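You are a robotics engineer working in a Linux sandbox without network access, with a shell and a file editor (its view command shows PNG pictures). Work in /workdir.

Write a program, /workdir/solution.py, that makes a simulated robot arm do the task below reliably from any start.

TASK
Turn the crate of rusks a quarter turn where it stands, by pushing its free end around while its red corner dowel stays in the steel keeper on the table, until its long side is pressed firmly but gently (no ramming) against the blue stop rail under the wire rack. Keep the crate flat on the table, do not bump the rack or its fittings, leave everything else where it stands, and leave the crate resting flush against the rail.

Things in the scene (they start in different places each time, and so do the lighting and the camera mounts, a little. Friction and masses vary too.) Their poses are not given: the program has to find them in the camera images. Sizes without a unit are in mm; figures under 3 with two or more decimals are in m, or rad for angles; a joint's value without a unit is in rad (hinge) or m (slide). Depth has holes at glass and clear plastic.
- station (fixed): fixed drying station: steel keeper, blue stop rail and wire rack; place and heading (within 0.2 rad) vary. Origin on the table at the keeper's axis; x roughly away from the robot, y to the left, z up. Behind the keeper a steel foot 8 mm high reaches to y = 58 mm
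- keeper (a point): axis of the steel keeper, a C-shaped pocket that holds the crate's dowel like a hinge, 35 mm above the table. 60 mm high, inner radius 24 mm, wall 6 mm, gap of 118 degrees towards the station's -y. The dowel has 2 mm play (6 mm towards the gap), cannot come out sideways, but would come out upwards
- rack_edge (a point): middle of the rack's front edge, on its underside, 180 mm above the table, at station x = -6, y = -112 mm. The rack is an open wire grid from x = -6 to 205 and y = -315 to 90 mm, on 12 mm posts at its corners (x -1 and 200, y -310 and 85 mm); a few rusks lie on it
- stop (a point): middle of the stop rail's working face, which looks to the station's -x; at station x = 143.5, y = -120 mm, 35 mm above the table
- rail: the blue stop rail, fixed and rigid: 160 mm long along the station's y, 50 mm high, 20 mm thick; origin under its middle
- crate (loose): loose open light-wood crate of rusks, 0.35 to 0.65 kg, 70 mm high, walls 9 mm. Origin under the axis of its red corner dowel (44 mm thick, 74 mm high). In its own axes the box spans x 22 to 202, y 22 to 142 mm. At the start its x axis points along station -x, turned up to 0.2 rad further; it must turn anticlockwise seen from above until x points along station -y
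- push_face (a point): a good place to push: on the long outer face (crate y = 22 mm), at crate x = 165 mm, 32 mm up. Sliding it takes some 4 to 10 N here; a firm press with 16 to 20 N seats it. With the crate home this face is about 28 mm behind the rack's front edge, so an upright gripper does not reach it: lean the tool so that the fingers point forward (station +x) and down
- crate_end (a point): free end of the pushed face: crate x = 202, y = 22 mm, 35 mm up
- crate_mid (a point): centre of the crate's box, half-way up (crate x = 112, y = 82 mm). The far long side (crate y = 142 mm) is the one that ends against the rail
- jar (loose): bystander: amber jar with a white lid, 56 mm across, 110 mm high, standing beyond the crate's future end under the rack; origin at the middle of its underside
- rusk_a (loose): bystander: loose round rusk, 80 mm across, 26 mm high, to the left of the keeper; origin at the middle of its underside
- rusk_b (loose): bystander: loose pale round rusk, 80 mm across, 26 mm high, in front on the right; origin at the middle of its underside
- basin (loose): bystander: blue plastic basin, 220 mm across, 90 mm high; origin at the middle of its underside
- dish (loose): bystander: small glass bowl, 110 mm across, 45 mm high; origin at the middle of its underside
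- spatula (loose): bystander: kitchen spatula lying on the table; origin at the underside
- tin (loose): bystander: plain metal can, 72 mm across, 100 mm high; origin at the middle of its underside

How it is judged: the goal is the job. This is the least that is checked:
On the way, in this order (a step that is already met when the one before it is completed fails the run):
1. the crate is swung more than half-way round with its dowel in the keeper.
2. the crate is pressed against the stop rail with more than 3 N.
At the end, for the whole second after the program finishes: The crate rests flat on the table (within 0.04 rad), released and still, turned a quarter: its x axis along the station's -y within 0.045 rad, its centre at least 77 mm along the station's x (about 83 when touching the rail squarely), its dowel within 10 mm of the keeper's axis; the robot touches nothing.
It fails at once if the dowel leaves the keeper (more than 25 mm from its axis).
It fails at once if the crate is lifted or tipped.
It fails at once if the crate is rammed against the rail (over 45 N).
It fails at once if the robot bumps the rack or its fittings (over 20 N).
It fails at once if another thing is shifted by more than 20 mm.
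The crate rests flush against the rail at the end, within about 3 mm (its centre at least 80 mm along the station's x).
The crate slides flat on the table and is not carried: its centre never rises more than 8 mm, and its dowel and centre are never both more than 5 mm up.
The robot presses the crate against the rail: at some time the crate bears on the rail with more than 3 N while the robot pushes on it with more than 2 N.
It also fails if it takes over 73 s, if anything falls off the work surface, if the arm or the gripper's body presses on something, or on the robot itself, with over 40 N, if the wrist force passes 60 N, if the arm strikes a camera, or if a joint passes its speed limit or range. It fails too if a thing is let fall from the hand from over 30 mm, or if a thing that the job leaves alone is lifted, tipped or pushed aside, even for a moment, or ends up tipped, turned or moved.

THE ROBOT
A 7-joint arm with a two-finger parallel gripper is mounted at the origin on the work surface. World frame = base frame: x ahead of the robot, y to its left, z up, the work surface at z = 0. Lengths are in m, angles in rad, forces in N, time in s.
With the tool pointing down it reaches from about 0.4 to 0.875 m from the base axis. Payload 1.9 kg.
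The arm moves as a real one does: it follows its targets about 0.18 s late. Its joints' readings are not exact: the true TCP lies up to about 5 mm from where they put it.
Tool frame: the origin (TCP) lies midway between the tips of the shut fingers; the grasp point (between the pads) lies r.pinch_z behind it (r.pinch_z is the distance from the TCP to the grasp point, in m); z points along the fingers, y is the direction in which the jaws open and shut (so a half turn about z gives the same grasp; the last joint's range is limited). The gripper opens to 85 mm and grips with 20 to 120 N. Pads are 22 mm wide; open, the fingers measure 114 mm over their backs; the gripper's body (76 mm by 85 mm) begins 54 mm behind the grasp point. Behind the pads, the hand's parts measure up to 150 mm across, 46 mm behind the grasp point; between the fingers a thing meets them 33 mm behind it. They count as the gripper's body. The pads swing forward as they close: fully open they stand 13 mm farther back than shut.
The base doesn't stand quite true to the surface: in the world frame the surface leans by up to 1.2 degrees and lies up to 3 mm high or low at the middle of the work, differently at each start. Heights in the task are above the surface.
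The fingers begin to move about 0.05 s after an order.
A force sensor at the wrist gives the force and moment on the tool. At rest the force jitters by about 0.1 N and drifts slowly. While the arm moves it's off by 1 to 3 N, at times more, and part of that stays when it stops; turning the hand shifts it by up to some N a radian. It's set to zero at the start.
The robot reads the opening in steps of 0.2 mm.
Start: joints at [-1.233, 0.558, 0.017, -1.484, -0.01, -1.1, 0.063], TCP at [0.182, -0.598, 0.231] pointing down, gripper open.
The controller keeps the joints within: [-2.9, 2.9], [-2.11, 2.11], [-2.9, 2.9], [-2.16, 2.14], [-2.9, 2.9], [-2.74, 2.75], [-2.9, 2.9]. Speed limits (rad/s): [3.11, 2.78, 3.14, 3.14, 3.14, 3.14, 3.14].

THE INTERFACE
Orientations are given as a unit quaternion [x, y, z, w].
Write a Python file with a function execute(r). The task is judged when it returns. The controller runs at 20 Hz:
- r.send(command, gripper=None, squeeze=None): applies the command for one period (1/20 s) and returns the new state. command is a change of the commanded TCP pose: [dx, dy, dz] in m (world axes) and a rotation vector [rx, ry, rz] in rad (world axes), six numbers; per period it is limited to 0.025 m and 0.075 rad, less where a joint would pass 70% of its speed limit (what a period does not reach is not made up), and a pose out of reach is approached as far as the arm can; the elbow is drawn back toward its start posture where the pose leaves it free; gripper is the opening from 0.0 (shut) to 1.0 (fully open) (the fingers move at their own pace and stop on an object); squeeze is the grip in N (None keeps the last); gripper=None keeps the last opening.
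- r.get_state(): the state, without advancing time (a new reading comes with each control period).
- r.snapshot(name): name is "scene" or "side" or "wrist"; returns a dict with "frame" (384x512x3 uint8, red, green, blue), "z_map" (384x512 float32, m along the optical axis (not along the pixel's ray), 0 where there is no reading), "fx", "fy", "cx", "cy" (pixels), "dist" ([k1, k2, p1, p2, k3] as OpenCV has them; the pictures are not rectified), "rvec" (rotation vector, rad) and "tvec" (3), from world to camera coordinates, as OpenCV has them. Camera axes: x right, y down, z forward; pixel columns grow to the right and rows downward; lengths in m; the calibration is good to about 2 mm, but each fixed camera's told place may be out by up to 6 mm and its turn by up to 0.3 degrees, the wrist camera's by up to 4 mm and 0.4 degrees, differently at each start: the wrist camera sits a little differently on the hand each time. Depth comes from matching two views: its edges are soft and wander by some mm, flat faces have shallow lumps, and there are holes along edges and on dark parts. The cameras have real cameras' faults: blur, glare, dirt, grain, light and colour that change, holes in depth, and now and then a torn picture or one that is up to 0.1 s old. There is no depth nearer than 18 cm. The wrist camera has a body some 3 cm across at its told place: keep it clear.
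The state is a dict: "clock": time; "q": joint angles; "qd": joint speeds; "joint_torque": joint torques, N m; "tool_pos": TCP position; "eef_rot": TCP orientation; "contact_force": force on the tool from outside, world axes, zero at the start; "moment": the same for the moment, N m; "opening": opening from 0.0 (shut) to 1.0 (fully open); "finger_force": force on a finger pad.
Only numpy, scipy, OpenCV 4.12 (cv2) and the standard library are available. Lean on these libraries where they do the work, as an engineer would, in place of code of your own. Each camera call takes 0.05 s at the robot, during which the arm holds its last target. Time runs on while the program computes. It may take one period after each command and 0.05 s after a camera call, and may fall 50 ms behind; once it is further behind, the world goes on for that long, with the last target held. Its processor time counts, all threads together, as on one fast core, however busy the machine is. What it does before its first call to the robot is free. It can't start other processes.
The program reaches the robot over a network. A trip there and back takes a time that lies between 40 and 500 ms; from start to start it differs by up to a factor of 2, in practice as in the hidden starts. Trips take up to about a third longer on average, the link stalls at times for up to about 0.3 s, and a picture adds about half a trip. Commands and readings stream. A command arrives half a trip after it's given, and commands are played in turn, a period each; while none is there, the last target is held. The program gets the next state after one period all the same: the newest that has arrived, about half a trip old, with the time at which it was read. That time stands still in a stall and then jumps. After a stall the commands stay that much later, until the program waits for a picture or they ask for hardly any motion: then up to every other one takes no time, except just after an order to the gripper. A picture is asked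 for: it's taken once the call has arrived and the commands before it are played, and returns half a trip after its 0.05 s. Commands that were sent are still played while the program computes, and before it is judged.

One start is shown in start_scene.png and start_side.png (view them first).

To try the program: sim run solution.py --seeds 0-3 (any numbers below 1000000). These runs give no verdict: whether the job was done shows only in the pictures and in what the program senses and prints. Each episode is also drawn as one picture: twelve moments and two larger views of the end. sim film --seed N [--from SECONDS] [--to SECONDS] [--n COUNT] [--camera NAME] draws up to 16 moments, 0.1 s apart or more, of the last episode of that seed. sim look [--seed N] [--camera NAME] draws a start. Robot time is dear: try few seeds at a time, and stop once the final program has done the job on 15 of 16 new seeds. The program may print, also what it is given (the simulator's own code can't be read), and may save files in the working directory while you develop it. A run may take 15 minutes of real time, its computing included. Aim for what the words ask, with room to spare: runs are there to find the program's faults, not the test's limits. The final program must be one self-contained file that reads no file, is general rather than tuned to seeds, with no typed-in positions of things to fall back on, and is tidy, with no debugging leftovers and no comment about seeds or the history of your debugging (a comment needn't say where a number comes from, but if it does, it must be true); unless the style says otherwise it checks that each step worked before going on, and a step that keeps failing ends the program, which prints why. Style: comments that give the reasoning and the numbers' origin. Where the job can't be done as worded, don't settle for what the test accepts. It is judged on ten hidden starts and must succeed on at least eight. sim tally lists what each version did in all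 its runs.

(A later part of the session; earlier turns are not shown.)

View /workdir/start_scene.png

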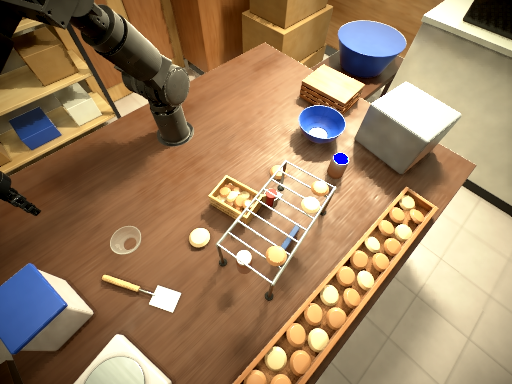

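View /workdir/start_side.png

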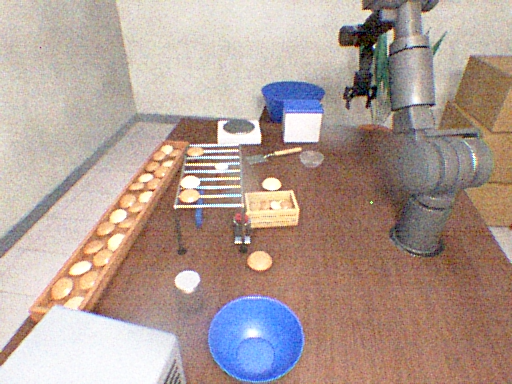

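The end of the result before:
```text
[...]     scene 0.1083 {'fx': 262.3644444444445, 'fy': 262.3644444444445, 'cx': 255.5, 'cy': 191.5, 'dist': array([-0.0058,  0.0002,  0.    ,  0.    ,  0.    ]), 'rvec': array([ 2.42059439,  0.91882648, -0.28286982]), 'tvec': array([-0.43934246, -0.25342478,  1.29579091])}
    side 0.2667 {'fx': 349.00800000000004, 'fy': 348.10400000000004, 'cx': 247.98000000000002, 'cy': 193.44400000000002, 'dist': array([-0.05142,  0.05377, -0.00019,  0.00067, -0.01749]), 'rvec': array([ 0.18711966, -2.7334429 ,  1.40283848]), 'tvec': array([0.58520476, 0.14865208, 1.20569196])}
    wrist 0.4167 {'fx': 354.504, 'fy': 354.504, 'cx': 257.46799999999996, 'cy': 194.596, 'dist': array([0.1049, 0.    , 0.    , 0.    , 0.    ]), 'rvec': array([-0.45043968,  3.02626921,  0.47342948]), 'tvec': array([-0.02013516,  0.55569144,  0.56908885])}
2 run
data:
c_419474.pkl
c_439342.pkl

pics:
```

```bash
cd /workdir; cat > v.py <<'E'
import pickle,glob,numpy as np,cv2
from scipy.spatial.transform import Rotation as R
for i,f in enumerate(sorted(glob.glob('data/c_*.pkl'))):
    d=pickle.load(open(f,'rb'))
    rows=[]
    for n in ['scene','side','wrist']:
        c=d[n]; Rm=R.from_rotvec(c['rvec']).as_matrix(); C=-Rm.T@c['tvec']; print(n,C,Rm[2])
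        if n=='wrist':
            T=R.from_quat(d['s']['eef_rot']).as_matrix(); print(T); print(T.T@(C-d['s']['tool_pos'])); print(T.T@Rm.T)
        z=c['z_map']; zz=cv2.applyColorMap(np.uint8((z*1000)%256),cv2.COLORMAP_JET); zz[z==0]=0
        rows.append(np.vstack([c['frame'][...,::-1],zz]))
    cv2.imwrite('pics/v%d.png'%i,np.hstack(rows))
E
python3 v.py; for s in 2 3 4 5; do sim look --seed $s; done; ls . pics
```

View /workdir/pics/v1.png

```text
scene [ 0.92739726 -0.38132902  0.9855922 ] [-0.34725824  0.37713226 -0.8585936 ]
side [0.44382993 0.94015164 0.82210363] [ 0.12503505 -0.80145954 -0.58483232]
wrist [ 0.18548071 -0.67822952  0.37317193] [-0.08856019  0.29089143 -0.95264855]
[[ 2.90559848e-01 -9.56856722e-01 -4.34603595e-04]
 [-9.56855453e-01 -2.90560171e-01  1.55866228e-03]
 [-1.61769498e-03 -3.70318569e-05 -9.99998691e-01]]
[ 0.07796241  0.01964735 -0.14288434]
[[ 7.54736577e-04 -9.53138933e-01 -3.02531991e-01]
 [ 9.99999715e-01  7.11467401e-04  2.53226386e-04]
 [-2.61182783e-05 -3.02532096e-01  9.53139198e-01]]
scene [ 0.94550055 -0.39071271  0.94323501] [-0.36815453  0.40425645 -0.8372807 ]
side [0.45675966 0.9644762  0.82426417] [ 0.11170312 -0.80476421 -0.5829897 ]
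wrist [ 0.18548744 -0.6783324   0.37218287] [-0.08900326  0.29215767 -0.95221968]
[[ 2.90526981e-01 -9.56866695e-01 -4.49774065e-04]
 [-9.56865417e-01 -2.90527328e-01  1.56377804e-03]
 [-1.62699878e-03 -2.39464645e-05 -9.99998676e-01]]
[ 0.07806347  0.01964148 -0.1419068 ]
[[ 7.48049650e-04 -9.52715076e-01 -3.03864155e-01]
 [ 9.99999717e-01  6.87172989e-04  3.07273400e-04]
 [-8.39367605e-05 -3.03864299e-01  9.52715320e-01]]
picture: /workdir/pics/look_1.png
picture: /workdir/pics/look_2.png
picture: /workdir/pics/look_3.png
picture: /workdir/pics/look_4.png
.:
cap.py
data
pics
start_scene.png
start_side.png
v.py

pics:
look_1.png
look_2.png
look_3.png
look_4.png
v0.png
v1.png
```

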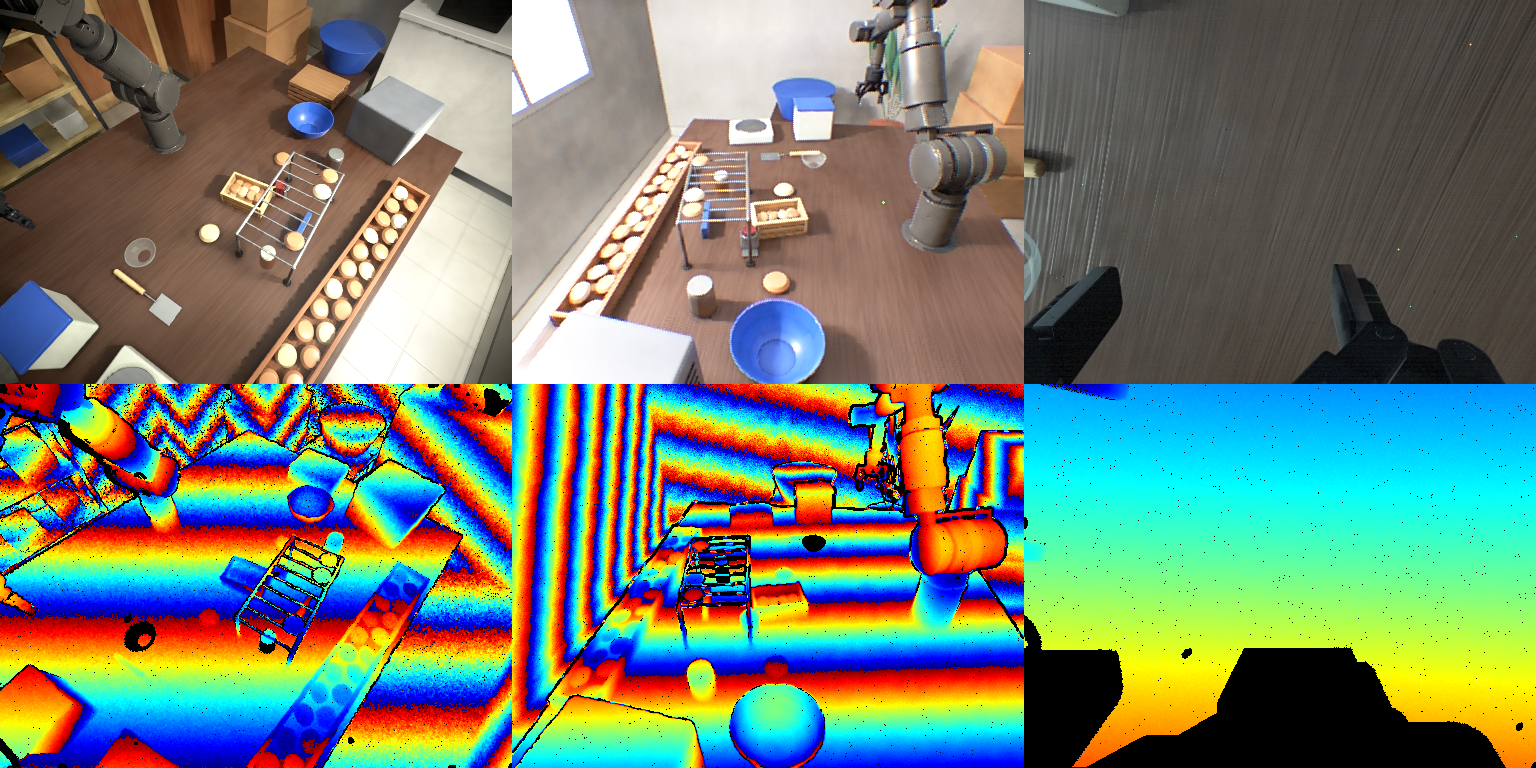

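```bash
cd /workdir; cat > u.py <<'E'
import pickle,glob,numpy as np,cv2
from scipy.spatial.transform import Rotation as R
def cloud(c):
    v,u=np.nonzero(c['z_map']>0)
    K=np.array([[c['fx'],0,c['cx']],[0,c['fy'],c['cy']],[0,0,1]])
    n=cv2.undistortPoints(np.c_[u,v].astype(np.float32)[:,None],K,c['dist'])[:,0]
    z=c['z_map'][v,u]; P=np.c_[n*z[:,None],z]
    return (P-c['tvec'])@R.from_rotvec(c['rvec']).as_matrix(), c['frame'][v,u]
def top(P,col,x0=.25,x1=1.0,y0=-.4,y1=.45,s=700,rad=1):
    W,H=int((y1-y0)*s),int((x1-x0)*s)
    a=np.zeros((H,W,3),np.uint8);b=a.copy()
    m=(P[:,0]>x0)&(P[:,0]<x1)&(P[:,1]>y0)&(P[:,1]<y1)&(P[:,2]<.25)
    P=P[m];col=col[m]
    hc=cv2.applyColorMap(np.uint8(np.clip(P[:,2]*1200+15,0,255))[:,None],cv2.COLORMAP_JET)[:,0]
    for i in np.argsort(P[:,2]):
        p=(int((y1-P[i,1])*s),int((x1-P[i,0])*s))
        cv2.circle(a,p,rad,col[i][::-1].tolist(),-1);cv2.circle(b,p,rad,hc[i].tolist(),-1)
    return np.hstack([a,b])
E
python3 -c "
from u import *
d=pickle.load(open('data/c_439342.pkl','rb'))
cv2.imwrite('pics/t.png',np.vstack([top(*cloud(d[n])) for n in ['scene','side']]))
L=[cv2.imread('pics/look_%d.png'%i) for i in (1,2,3,4)];print(L[0].shape)
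cv2.imwrite('pics/l.png',np.vstack([np.hstack(L[:2]),np.hstack(L[2:])]))
"
```

View /workdir/pics/t.png

View /workdir/pics/l.png

```text
(384, 512, 3)
```

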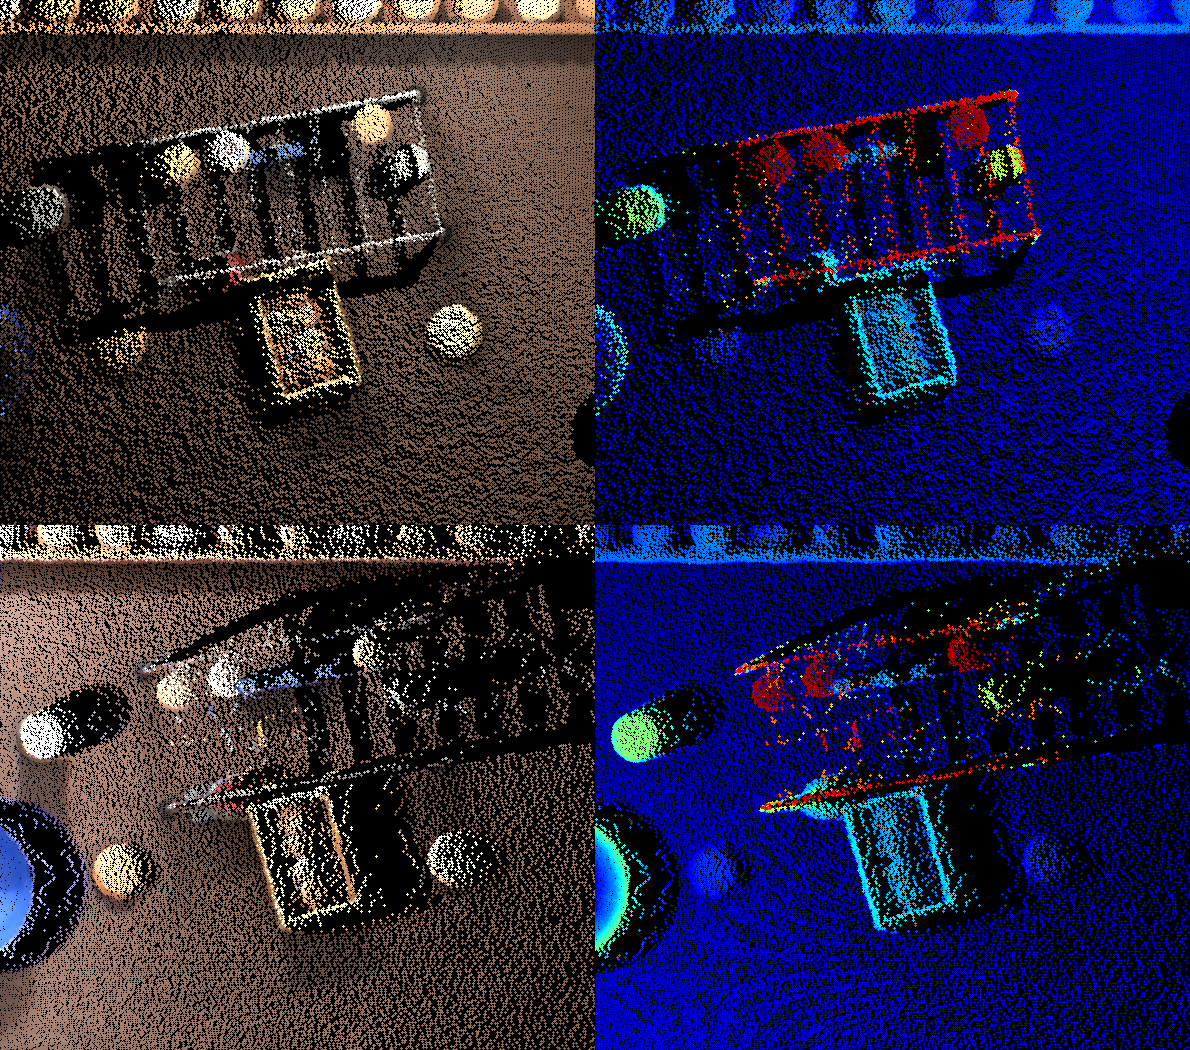

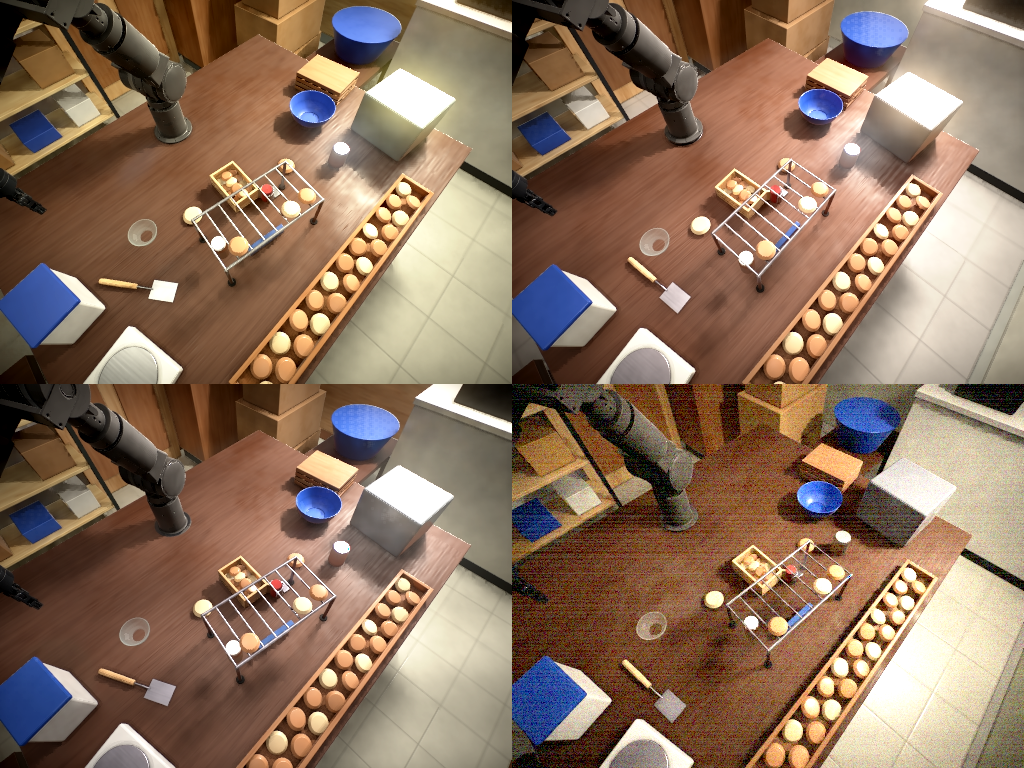

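```bash
cd /workdir; cat > cap2.py <<'E'
import numpy as np, pickle, cv2
from scipy.spatial.transform import Rotation as R
def cloud(c):
    v,u=np.nonzero(c['z_map']>0)
    K=np.array([[c['fx'],0,c['cx']],[0,c['fy'],c['cy']],[0,0,1]])
    n=cv2.undistortPoints(np.c_[u,v].astype(np.float32)[:,None],K,c['dist'])[:,0]
    z=c['z_map'][v,u]; P=np.c_[n*z[:,None],z]
    return (P-c['tvec'])@R.from_rotvec(c['rvec']).as_matrix()
def level(P):
    P=P[(P[:,0]>.2)&(np.hypot(P[:,0],P[:,1])<1.05)&(abs(P[:,1])<.55)]
    A=np.c_[P[:,:2],np.ones(len(P))];pl=np.zeros(3)
    for t in (.03,.015,.008,.005):
        m=abs(P[:,2]-A@pl)<t; pl=np.linalg.lstsq(A[m][::5],P[m,2][::5],rcond=None)[0]
    return np.c_[P[:,:2],P[:,2]-A@pl],pl
def r2(a): return np.array([[np.cos(a),-np.sin(a)],[np.sin(a),np.cos(a)]])
def search(xy,rect,angs):
    g=.005;best=(-1,)
    T=np.zeros((round((rect[3]-rect[2])/g)+3,round((rect[1]-rect[0])/g)+3),np.float32);T[:]=1;T[3:-3,3:-3]=0
    for a in angs:
        q=xy@r2(a);lo=q.min(0)-.3;ij=np.round((q-lo)/g).astype(int)
        I=np.zeros(ij.max(0)[::-1]+60,np.float32);I[ij[:,1],ij[:,0]]=1
        _,s,_,l=cv2.minMaxLoc(cv2.matchTemplate(I,T,cv2.TM_CCORR))
        if s>best[0]: best=(s,r2(a)@(lo+(np.array(l)+1)*g-[rect[0],rect[2]]),a)
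    return best
def execute(r):
    d={n:r.snapshot(n) for n in ['scene','side']}
    P,pl=level(cloud(d['scene']))
    s,o,a=search(P[abs(P[:,2]-.183)<.012,:2],(-.003,.202,-.312,.087),np.arange(-.3,.31,.02));print(s,o,a,pl)
    log=[]
    def move(p,Rt,v=.25,w=.8):
        s=r.get_state();dp=p-s['tool_pos'];dr=(Rt*R.from_quat(s['eef_rot']).inv()).as_rotvec()
        n=int(max(np.linalg.norm(dp)/v,np.linalg.norm(dr)/w,.5)*20)
        for f in np.diff((1-np.cos(np.linspace(0,np.pi,n+1)))/2): log.append(r.send(np.r_[dp,dr]*f,gripper=0))
        for i in range(22): log.append(r.send(np.zeros(6)))
        s=log[-1];print(s['clock'],(s['tool_pos']-p).round(4),s['q'].round(2),s['contact_force'].round(1))
    def ori(yaw,lean): return R.from_euler('z',yaw)*R.from_euler('y',-lean)*R.from_euler('x',np.pi)
    s=r.get_state()
    move(s['tool_pos']+[0,0,.11],R.from_quat(s['eef_rot']))
    for i,(x,y,z,l) in enumerate([(0,-.09,.31,.31),(-.14,-.09,.39,.31),(-.17,-.07,.27,.31)]):
        move(np.r_[o+r2(a)@[x,y],z],ori(a,l)); d['w%d'%i]=r.snapshot('wrist')
    move(np.r_[o+r2(a)@[-.165,.04],.16],ori(a,0)*R.from_euler('x',-.4)); d['w3']=r.snapshot('wrist');d['side2']=r.snapshot('side');d['scene2']=r.snapshot('scene')
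    d['log']=log;d['st']=(o,a)
    pickle.dump(d,open('data/d_%d.pkl'%int(abs(d['scene']['tvec'][0])*1e6),'wb'))
E
sim run cap2.py --seeds 2,5; ls data pics
python3 -c "
from u import *
for i,f in enumerate(sorted(glob.glob('data/d_*.pkl'))):
    d=pickle.load(open(f,'rb'));rows=[]
    for n in ['w0','w1','w2','w3']:
        c=d[n];z=c['z_map']; zz=cv2.applyColorMap(np.uint8((z*1000)%256),cv2.COLORMAP_JET); zz[z==0]=0
        rows.append(np.vstack([c['frame'][...,::-1],zz]))
    cv2.imwrite('pics/v%d.png'%i,np.hstack(rows))
"
```

View /workdir/pics/v0.png

View /workdir/pics/v1.png

```text
seed 2: ran (12.92 s)
  peaks (forces smoothed over 0.04 s; joint_speed as a share of its limit): {'wrist_N': 2.21, 'joint_speed': 0.52}
  printed:
    345.0 [0.59582097 0.04247541] -0.17999999999999988 [ 0.00341671  0.01940972 -0.00390103]
    1.9333 [ 0.     -0.0003  0.0009] [-1.25  0.48  0.04 -1.32 -0.02 -1.34  0.07] [-0.1 -0.2 -0. ]
    5.7333 [ 0.0001 -0.0001  0.0001] [-0.13  0.23  0.17 -1.83 -0.14 -0.79  0.3 ] [-0.2  0.3  0.2]
    7.7 [-0.0017  0.0004 -0.002 ] [ 0.08 -0.07  0.01 -1.95 -0.09 -0.97  0.31] [-0.   0.4 -0. ]
    9.4167 [ 0.0034 -0.0011  0.0074] [ 0.5   0.06 -0.34 -2.15 -0.14 -0.64  0.45] [-0.3  0.3  0.1]
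    11.2417 [-0.0003  0.0008  0.0007] [ 0.67  0.55 -0.19 -1.88 -0.25 -0.98  0.84] [-0.1  0.2  0. ]
seed 5: ran (13.29 s)
  peaks (forces smoothed over 0.04 s; joint_speed as a share of its limit): {'wrist_N': 2.17, 'joint_speed': 0.42}
  printed:
    337.9999694824219 [0.62485154 0.10125368] -0.0799999999999998 [-0.00311079  0.01569513 -0.00137619]
    1.9833 [ 0.     -0.0003  0.0008] [-1.25  0.48  0.04 -1.32 -0.02 -1.34  0.07] [ 0.  -0.2 -0.1]
    6.0833 [ 0.     -0.0001  0.0001] [-0.04  0.29  0.18 -1.74 -0.16 -0.82  0.3 ] [-0.6 -0.7 -0.3]
    7.9833 [-0.002  -0.0001 -0.0022] [ 0.15 -0.    0.02 -1.88 -0.09 -0.97  0.29] [-0.7 -0.5 -0.3]
    9.7083 [ 0.0018 -0.0003  0.0023] [ 0.34  0.09 -0.11 -2.13 -0.15 -0.63  0.43] [-0.4 -0.5 -0.1]
    11.625 [0.0014 0.0006 0.0015] [ 0.64  0.57 -0.08 -1.83 -0.32 -1.02  0.86] [-0.2 -0.1 -0.1]
seed 2 drawn, picture: /workdir/pics/film_4_2.png
seed 5 drawn, picture: /workdir/pics/film_4_5.png
2 run
data:
c_419474.pkl
c_439342.pkl
d_414794.pkl
d_436333.pkl

pics:
film_4_2.png
film_4_5.png
l.png
look_1.png
look_2.png
look_3.png
look_4.png
t.png
v0.png
v1.png
```

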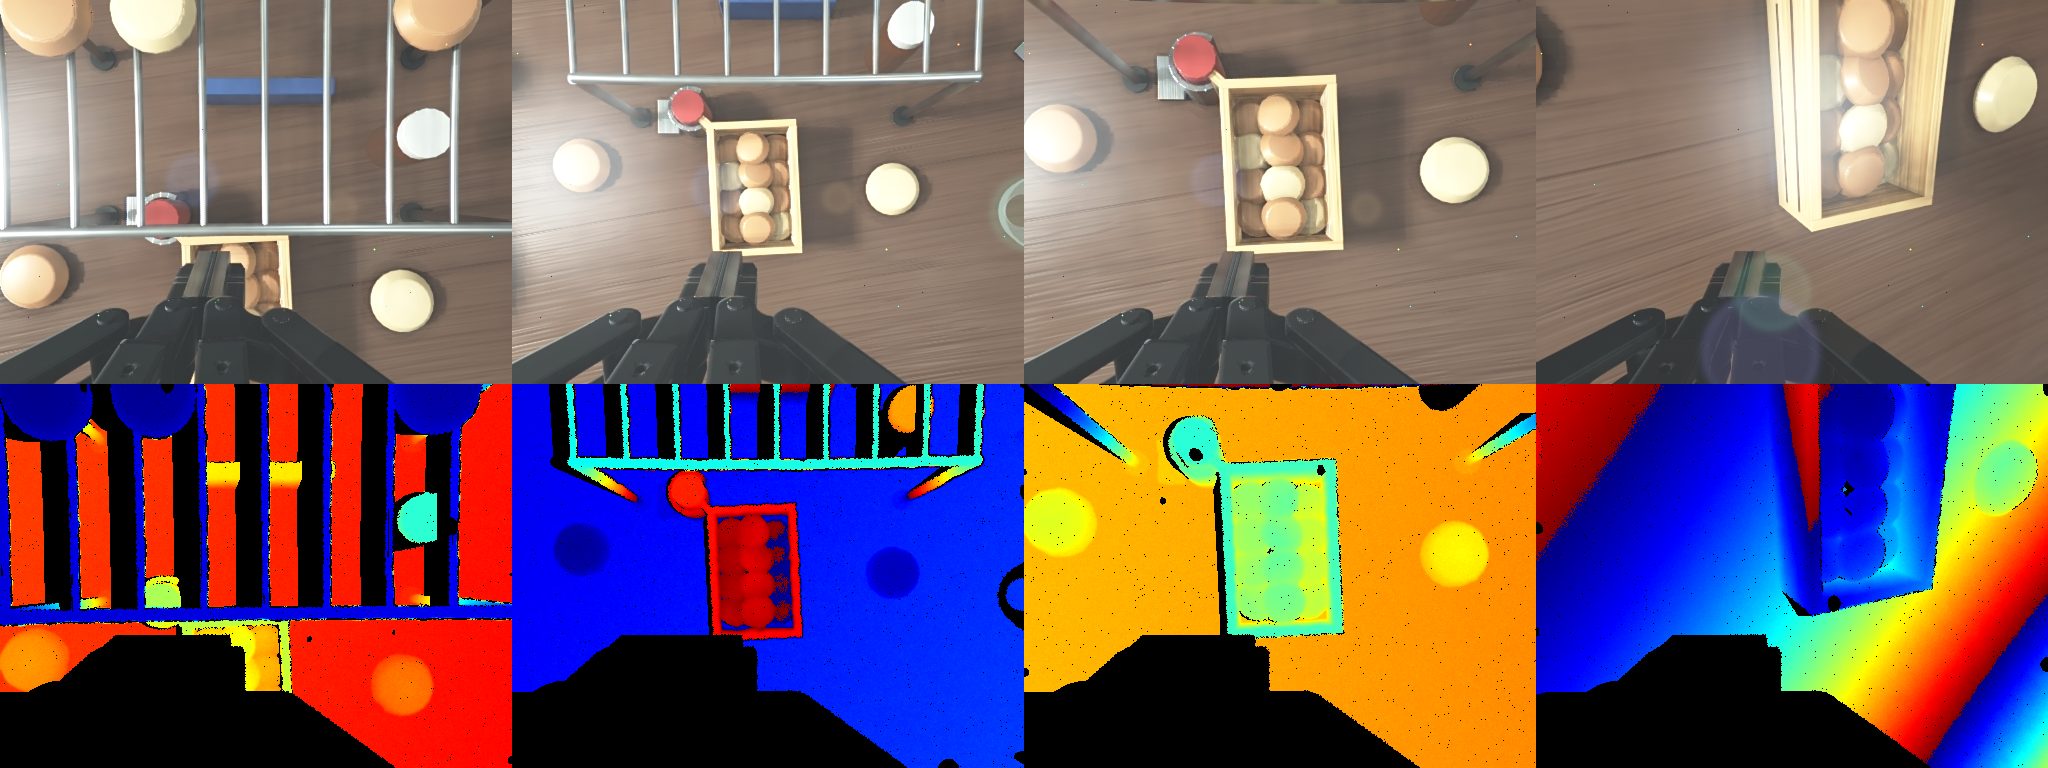

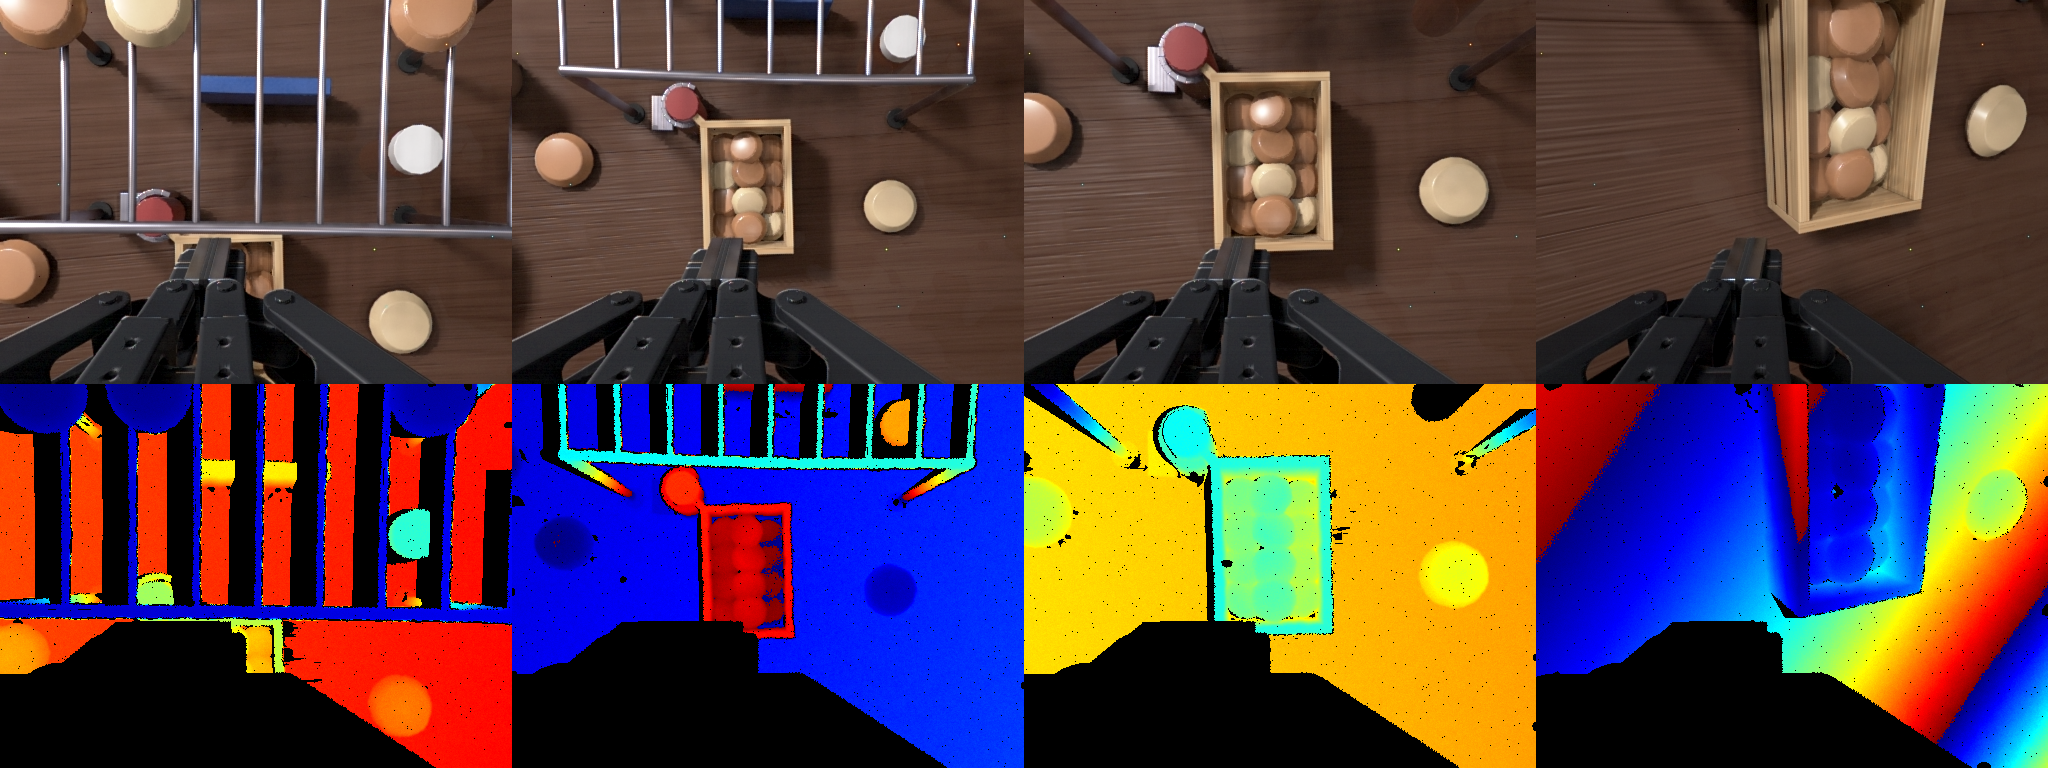

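```bash
cd /workdir; cat > k.py <<'E'
from u import *
from cap2 import level,r2
from scipy.optimize import least_squares
import itertools
D=[pickle.load(open(f,'rb')) for f in sorted(glob.glob('data/d_*.pkl'))]
L=[s for d in D for s in d['log']][::3]
Q=np.array([s['q'] for s in L]);P=np.array([s['tool_pos'] for s in L]);O=R.from_quat([s['eef_rot'] for s in L])
best=None
for sg in itertools.product([1,-1],repeat=5):
    sg=(1,1)+sg;Rs=[];T=R.identity(len(Q))
    for i,ax in enumerate('zyzyzyz'):
        T=T*R.from_euler(ax,(sg[i]*Q[:,i])[:,None]);Rs.append(T)
    e=(T.inv()*O);sp=(e*e[0].inv()).magnitude().max()
    if best is None or sp<best[0]: best=(sp,sg,Rs,e[0].as_rotvec())
print(best[0],best[1],best[3]);Rs=best[2]
cols=[np.tile([0,0,1.],(len(Q),1))]+[Rs[i].apply([0,0,1]) for i in(1,3,5)]+[Rs[i].apply([1,0,0]) for i in(2,3,4,5)]+[Rs[i].apply([0,1,0]) for i in(0,2,4)]
A=np.stack([c.ravel() for c in cols],1);x=np.linalg.lstsq(A,P.ravel(),rcond=None)[0];print(x.round(4),abs(A@x-P.ravel()).max())
ims=[]
for d in D:
    o,a=d['st']
    for n in ['scene','side','w0','w1','w2','w3']:
        Pn,pl=level(cloud(d[n])[0]);print(n,pl.round(4),(pl@[.5,0,1]).round(4))
    Pn,pl=level(cloud(d['w1'])[0]);Pn[:,:2]=(Pn[:,:2]-o)@r2(a)
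    m=(Pn[:,0]<0)&(Pn[:,2]>.04)&(abs(Pn[:,1]+.08)<.09)
    h,b=np.histogram(Pn[m,2],np.arange(.04,.2,.002));print([(int(round(y*1000)),int(x)) for x,y in zip(h,b) if x>10])
    col=cv2.applyColorMap(np.uint8(np.clip((Pn[:,2]-.04)*6000,0,255))[:,None],cv2.COLORMAP_JET)[:,0,::-1]
    ims.append(top(Pn,col,-.25,.2,-.35,.15,1500))
    for s in d['log'][100:150:3]: print(s['clock'],s['tool_pos'].round(4),s['contact_force'].round(1))
cv2.imwrite('pics/t.png',np.vstack(ims))
E
python3 k.py
```

View /workdir/pics/t.png

View /workdir/pics/film_4_2.png

```text
6.159864201093885e-16 (1, 1, 1, -1, 1, -1, 1) [2.07772393e-16 3.09955538e-17 3.14157718e+00]
[ 0.3014  0.5098  0.3957  0.3224  0.     -0.      0.     -0.      0.09
 -0.0698 -0.054 ] 3.191891195797325e-15
scene [ 0.0034  0.0194 -0.0039] -0.0022
side [ 0.0079  0.0162 -0.0057] -0.0017
w0 [ 0.0118  0.0163 -0.0076] -0.0017
w1 [ 0.0117  0.0171 -0.007 ] -0.0011
w2 [ 0.0113  0.0181 -0.0067] -0.0011
w3 [ 0.0118  0.0169 -0.0072] -0.0014
[(40, 325), (42, 469), (44, 707), (46, 838), (48, 654), (50, 549), (52, 584), (54, 726), (56, 861), (58, 697), (60, 293), (62, 149), (64, 173), (66, 271), (68, 1082), (70, 1032), (72, 172), (74, 103), (184, 14), (186, 76), (188, 96), (190, 16)]
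5.3833 [ 0.5798 -0.0469  0.3103] [-0.3  0.4 -0. ]
5.525 [ 0.5798 -0.0464  0.3102] [-0.4  0.3  0.1]
5.6833 [ 0.5798 -0.0462  0.3101] [-0.2  0.2  0.2]
6.0917 [ 0.5798 -0.0462  0.3101] [-0.3  0.4  0.2]
6.25 [ 0.5787 -0.0448  0.3119] [ 1.4 -0.3 -0.8]
6.4 [ 0.5514 -0.0399  0.329 ] [ 0.3 -0.3 -1.2]
6.55 [ 0.5042 -0.0309  0.3603] [ 0.7  0.3 -0.2]
6.7 [ 0.4646 -0.0232  0.3871] [-0.9  1.1  0.2]
6.85 [ 0.4489 -0.0208  0.3937] [-0.2  0.4  0.7]
7.0 [ 0.4444 -0.0207  0.391 ] [0.1 0.2 0.1]
7.15 [ 0.4428 -0.0205  0.3906] [0.1 0.4 0.3]
7.2917 [ 0.4419 -0.0202  0.3902] [-0.3  0.2  0.4]
7.4417 [ 0.4412 -0.0199  0.389 ] [-0.   0.2  0.2]
7.6 [ 0.4406 -0.0202  0.3883] [0.1 0.2 0.4]
7.8667 [ 0.4397 -0.0209  0.3874] [-0.3  0.3  0.1]
8.0083 [ 0.4397 -0.0208  0.3872] [-0.9  0.   0.1]
8.1583 [ 0.4419 -0.0161  0.3714] [ 0.4 -0.5  2. ]
scene [-0.0031  0.0157 -0.0014] -0.0029
side [-0.      0.0202 -0.0044] -0.0044
w0 [ 0.008   0.023  -0.0053] -0.0013
w1 [ 0.0079  0.0236 -0.0046] -0.0006
w2 [ 0.0075  0.0242 -0.0044] -0.0006
w3 [ 0.0081  0.0234 -0.0069] -0.0029
[(40, 312), (42, 420), (44, 714), (46, 776), (48, 615), (50, 477), (52, 562), (54, 803), (56, 789), (58, 633), (60, 289), (62, 155), (64, 132), (66, 245), (68, 1110), (70, 871), (72, 122), (74, 76)]
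5.4333 [0.6179 0.0096 0.3109] [-0.4 -1.2 -0.3]
5.5833 [0.6178 0.0105 0.3106] [-0.4 -0.7 -0.5]
5.7333 [0.6177 0.011  0.3103] [-0.5 -0.7 -0.3]
5.8833 [0.6177 0.0113 0.3102] [-0.6 -0.8 -0.3]
6.025 [0.6177 0.0114 0.3101] [-0.7 -0.7 -0.3]
6.3833 [0.6177 0.0114 0.31  ] [-0.5 -0.8 -0.3]
6.5333 [0.6166 0.0126 0.3119] [ 1.2 -0.7 -1.5]
6.6833 [0.5896 0.0148 0.3284] [ 0.1  0.  -1. ]
6.825 [0.5463 0.0186 0.3567] [-1.1 -0.9 -1.1]
6.975 [0.5042 0.0223 0.3847] [-1.9 -0.4 -0.2]
7.1333 [0.4855 0.0236 0.3938] [-1.6 -0.9  0.3]
7.275 [0.4808 0.0231 0.3912] [-0.8 -1.  -0. ]
7.425 [0.4792 0.0228 0.3908] [-0.7 -0.8 -0.3]
7.5833 [0.4781 0.0228 0.3903] [-0.7 -0.8 -0.3]
7.725 [0.4774 0.0227 0.3892] [-0.7 -0.7 -0.5]
7.875 [0.4766 0.0227 0.3883] [-0.7 -0.8 -0.3]
8.15 [0.4757 0.0225 0.3873] [-0.8 -0.7 -0.5]
```

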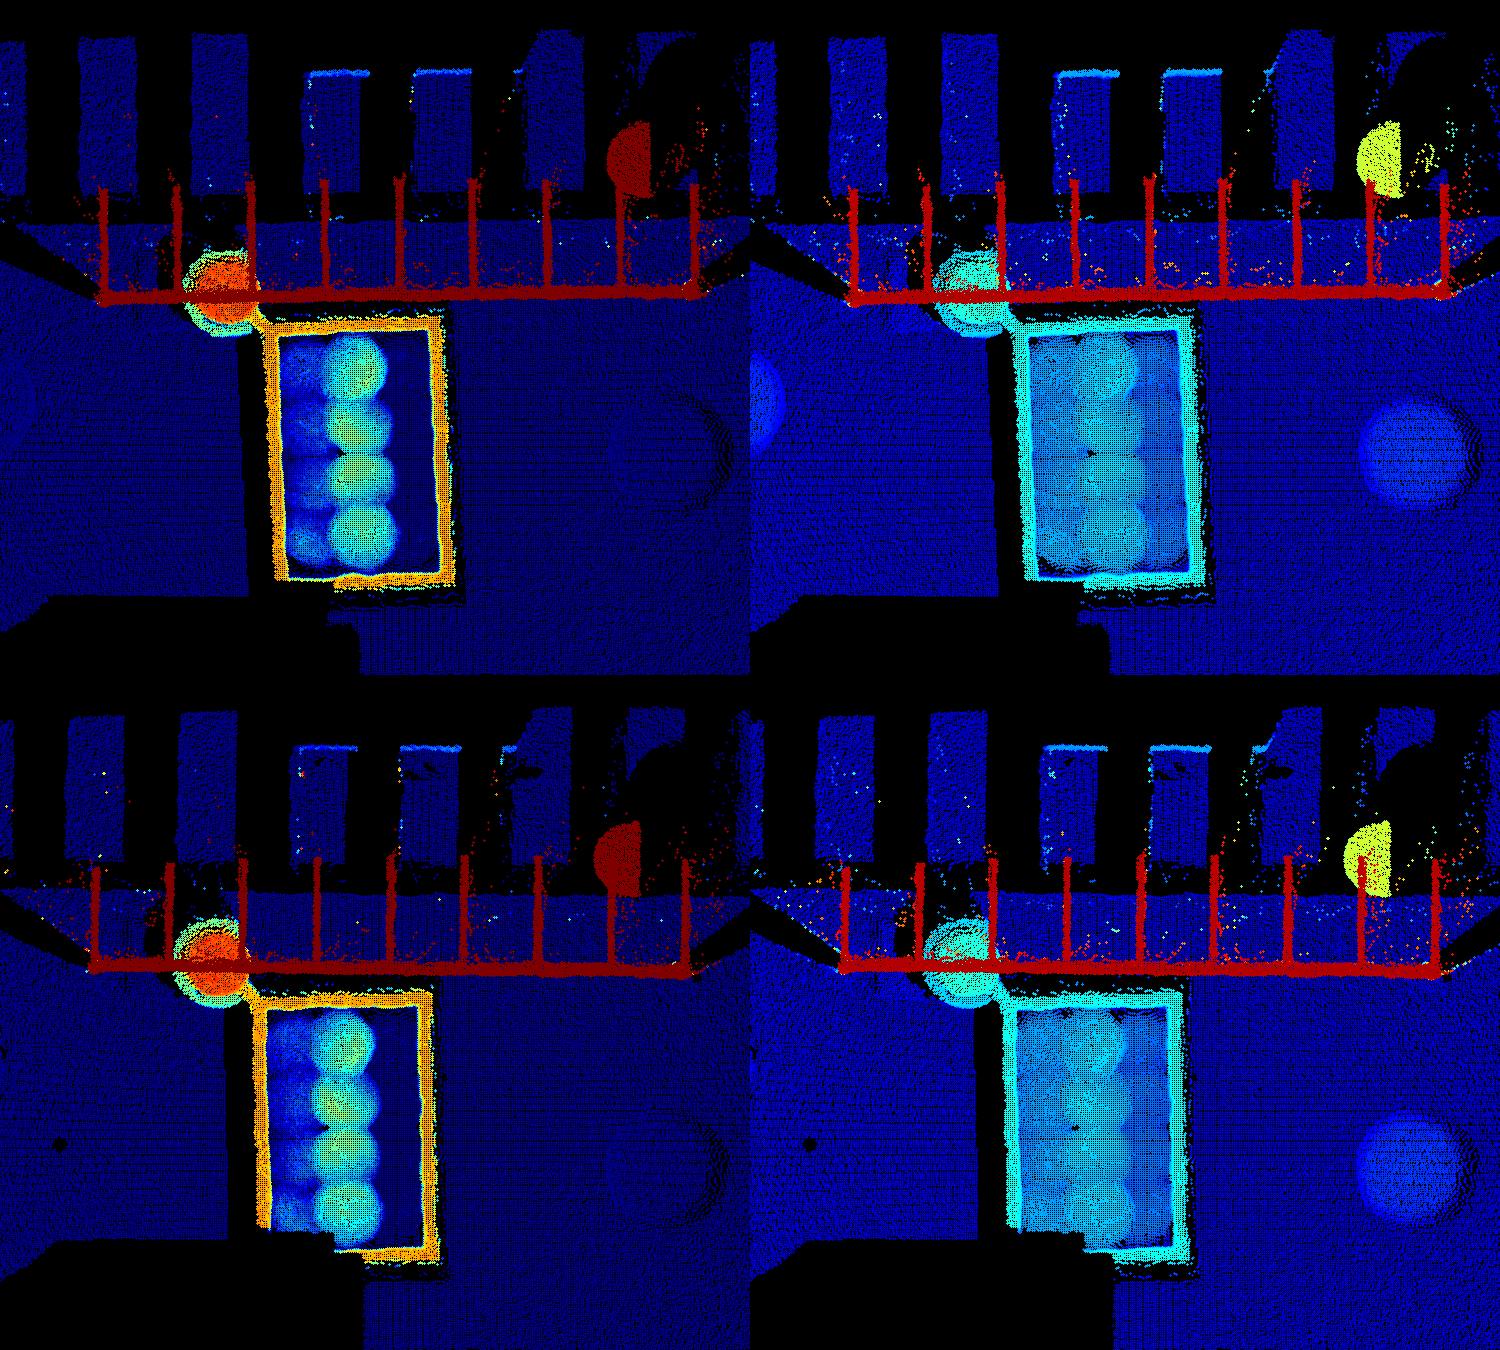

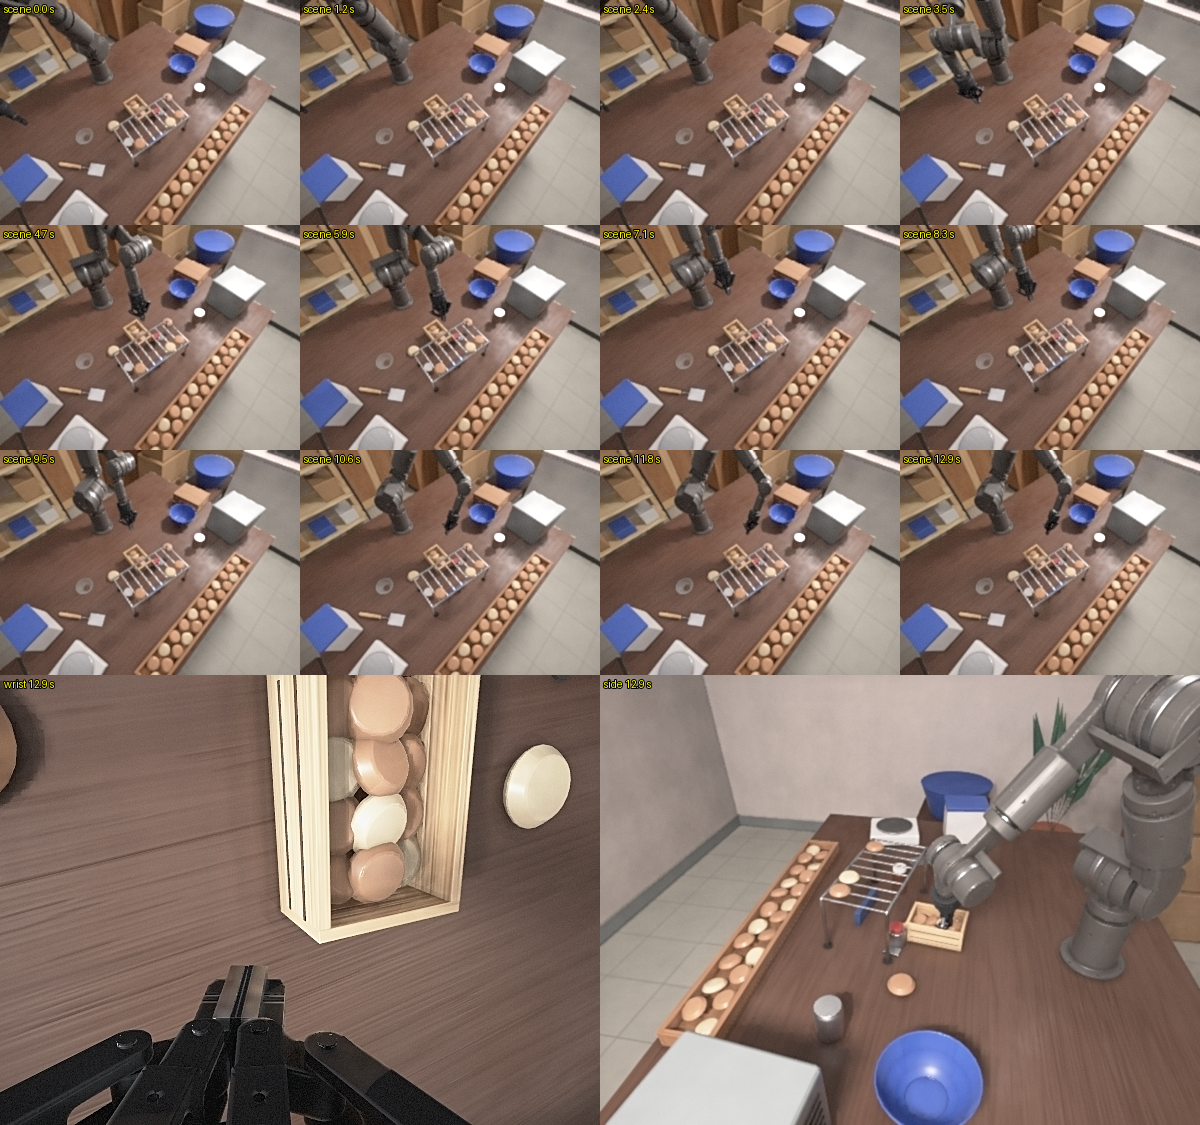

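```bash
cd /workdir; cat > ik.py <<'E'
import numpy as np, itertools
from scipy.spatial.transform import Rotation as R
from scipy.optimize import least_squares
def rz(a): c,s=np.cos(a),np.sin(a); return np.array([[c,-s,0],[s,c,0],[0,0,1]])
def ry(a): c,s=np.cos(a),np.sin(a); return np.array([[c,0,s],[0,1,0],[-s,0,c]])
def rx(a): c,s=np.cos(a),np.sin(a); return np.array([[1,0,0],[0,c,-s],[0,s,c]])
def fk(q):
    T=np.eye(3);M=[]
    for f,s,a in zip([rz,ry]*4,(1,1,1,-1,1,-1,1),q): T=T@f(s*a);M.append(T)
    return np.array([0,0,.3014])+.5098*M[1][:,2]+.3957*M[3][:,2]+.3224*M[5][:,2]+.09*M[0][:,1]-.0698*M[2][:,1]-.054*M[4][:,1],T@rz(np.pi)
def ik(p,T,q,q3):
    def f(q):
        a,B=fk(q);return np.r_[a-p,.3*R.from_matrix(B@T.T).as_rotvec(),q[2]-q3]
    return least_squares(f,q,method='lm').x
# hand as boxes: half x, half y, from, to (behind TCP)
B=[(.011,.008,0,.01),(.011,.0145,.01,.04),(.014,.032,.042,.055),(.02,.065,.07,.105),(.038,.0425,.073,.15)]
pts=[[x,y,-b] for hx,hy,b0,b1 in B for x in np.linspace(-hx,hx,5) for y in np.linspace(-hy,hy,7) for b in np.linspace(b0,b1,8)]
pts+=[[.047*np.cos(a),.047*np.sin(a),-b] for a in np.arange(0,6.3,.3) for b in np.arange(.15,.3,.01)]
pts=np.array(pts)
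def pose(t,th,ps): # t = angle from home
    return rz(t)@[.011,-.165,.029], rz(t)@ry(-th)@rx(-ps)@ry(np.pi)
if __name__=='__main__':
  for th0,th1,ps0,ps1 in [(20,36,12,28),(20,38,12,33),(20,40,12,36)]:
    ts=np.linspace(-np.pi/2,0,10);S=[pose(t,*np.radians([np.interp(t,[-np.pi/2,0],[th0,th1]),np.interp(t,[-np.pi/2,0],[ps0,ps1])])) for t in ts]
    print(th0,th1,ps0,ps1)
    for t,(p,T) in list(zip(ts,S))[::3]:
        W=pts@T.T+p;C=(W@rz(t))[pts[:,2]<-.04];cam=T@[.078,.02,-.142]+p
        print(' rack %.3f crate %.3f keeper %.3f z %.3f'%(np.hypot(np.minimum(W[:,0]+.006,0),W[:,2]-.183).min(),np.hypot(np.minimum(C[:,0]-.022,0),np.maximum(C[:,2]-.07,0)).min(),np.hypot(np.hypot(W[:,0],W[:,1])-.03,np.maximum(W[:,2]-.074,0)).min(),W[:,2].min()),cam.round(3),(p-.3224*T[:,2]).round(3))
    Q=[]
    for x,y,h,q3 in itertools.product((.58,.67),(.02,.14),(-.2,.2),(-.3,.3)):
        q=np.array([.4,.7,0,-2,-.6,-.7,-.5])
        for p,T in S:
            q=ik(rz(h)@p+[x,y,0],rz(h)@T,q,q3);Q.append(q)
    Q=np.array(Q);print(Q.min(0).round(2),Q.max(0).round(2))
E
python3 ik.py
python3 -c "
from u import *
import cap2
for f in glob.glob('data/c_*'):
    d=pickle.load(open(f,'rb'));P,pl=cap2.level(cap2.cloud(d['scene']));print(cap2.search(P[abs(P[:,2]-.183)<.012,:2],(-.003,.202,-.312,.087),np.arange(-.3,.31,.02)))
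d=pickle.load(open('data/d_414794.pkl','rb'))
for s in d['log'][120:185:3]: print(s['clock'],s['tool_pos'].round(4),s['q'].round(3))
"
```

```text
20 36 12 28
 rack 0.074 crate 0.010 keeper 0.057 z 0.024 [-0.116  0.108  0.129] [-0.098  0.097  0.325]
 rack 0.071 crate 0.011 keeper 0.050 z 0.022 [-0.147  0.048  0.113] [-0.12   0.07   0.307]
 rack 0.053 crate 0.012 keeper 0.042 z 0.021 [-0.149 -0.02   0.095] [-0.142  0.035  0.285]
 rack 0.030 crate 0.013 keeper 0.033 z 0.019 [-0.12  -0.081  0.077] [-0.156 -0.014  0.259]
[-0.44  0.65 -0.3  -2.36 -3.02 -1.09 -1.49] [ 0.72  0.96  0.3  -1.51  0.12 -0.34 -0.28]
20 38 12 33
 rack 0.074 crate 0.010 keeper 0.057 z 0.024 [-0.116  0.108  0.129] [-0.098  0.097  0.325]
 rack 0.069 crate 0.011 keeper 0.048 z 0.022 [-0.144  0.05   0.11 ] [-0.113  0.076  0.303]
 rack 0.054 crate 0.012 keeper 0.036 z 0.020 [-0.145 -0.014  0.088] [-0.135  0.051  0.275]
 rack 0.035 crate 0.010 keeper 0.025 z 0.019 [-0.117 -0.071  0.066] [-0.155  0.011  0.242]
[-0.38  0.65 -0.3  -2.34 -2.84 -1.11 -1.48] [ 0.72  0.98  0.3  -1.51  0.12 -0.4  -0.34]
20 40 12 36
 rack 0.074 crate 0.010 keeper 0.057 z 0.024 [-0.116  0.108  0.129] [-0.098  0.097  0.325]
 rack 0.068 crate 0.011 keeper 0.046 z 0.022 [-0.142  0.051  0.107] [-0.11   0.081  0.3  ]
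 rack 0.055 crate 0.011 keeper 0.033 z 0.020 [-0.142 -0.011  0.083] [-0.133  0.061  0.267]
 rack 0.040 crate 0.008 keeper 0.021 z 0.018 [-0.115 -0.065  0.058] [-0.157  0.025  0.229]
[-0.35  0.65 -0.3  -2.34 -2.76 -1.13 -1.47] [ 0.72  1.02  0.3  -1.51  0.12 -0.43 -0.35]
(333.0, array([0.61215725, 0.12908696]), np.float64(0.18000000000000044))
(319.0, array([0.61243979, 0.03028062]), np.float64(-0.17999999999999988))
6.65 [ 0.4753 -0.0253  0.3798] [-0.01  -0.018  0.078 -1.925 -0.093 -0.923  0.29 ]
6.7917 [ 0.4529 -0.0212  0.394 ] [ 0.013 -0.072  0.067 -1.94  -0.09  -0.957  0.298]
6.9417 [ 0.4455 -0.0207  0.3916] [ 0.026 -0.077  0.056 -1.947 -0.09  -0.967  0.302]
7.1 [ 0.4432 -0.0206  0.3906] [ 0.038 -0.077  0.045 -1.949 -0.09  -0.969  0.304]
7.25 [ 0.4421 -0.0203  0.3904] [ 0.049 -0.077  0.035 -1.949 -0.09  -0.97   0.306]
7.4 [ 0.4414 -0.0199  0.3893] [ 0.06  -0.075  0.025 -1.949 -0.09  -0.971  0.307]
7.55 [ 0.4407 -0.0197  0.3884] [ 0.07  -0.073  0.016 -1.949 -0.091 -0.971  0.309]
7.7 [ 0.4402 -0.0206  0.388 ] [ 0.079 -0.071  0.008 -1.949 -0.095 -0.971  0.31 ]
7.9667 [ 0.4396 -0.021   0.3873] [ 0.091 -0.069 -0.003 -1.949 -0.098 -0.971  0.312]
8.1167 [ 0.4433 -0.018   0.3806] [ 0.103 -0.067 -0.005 -1.969 -0.106 -0.932  0.33 ]
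8.2583 [ 0.4363 -0.0094  0.3417] [ 0.137 -0.05  -0.012 -2.063 -0.129 -0.823  0.382]
8.4167 [0.4262 0.     0.298 ] [ 0.336  0.009 -0.183 -2.132 -0.147 -0.703  0.435]
8.5667 [0.422  0.0021 0.2812] [ 0.477  0.053 -0.314 -2.144 -0.147 -0.659  0.448]
8.7083 [0.4219 0.0042 0.2796] [ 0.5    0.056 -0.331 -2.147 -0.147 -0.649  0.451]
8.8583 [0.4205 0.0026 0.2783] [ 0.5    0.056 -0.334 -2.151 -0.147 -0.646  0.451]
9.0167 [0.4198 0.002  0.2777] [ 0.5    0.056 -0.336 -2.153 -0.147 -0.645  0.452]
9.1667 [0.4196 0.0021 0.2775] [ 0.501  0.056 -0.336 -2.153 -0.147 -0.644  0.452]
9.3167 [0.4196 0.0025 0.2775] [ 0.502  0.056 -0.336 -2.153 -0.147 -0.644  0.452]
9.5833 [0.4197 0.0032 0.2775] [ 0.503  0.056 -0.337 -2.153 -0.144 -0.643  0.452]
9.7333 [0.4197 0.0041 0.2772] [ 0.505  0.057 -0.337 -2.153 -0.144 -0.643  0.462]
9.8917 [0.4177 0.0084 0.2681] [ 0.523  0.083 -0.331 -2.153 -0.168 -0.655  0.513]
10.0417 [0.4188 0.0312 0.2418] [ 0.574  0.186 -0.299 -2.121 -0.218 -0.717  0.639]
```

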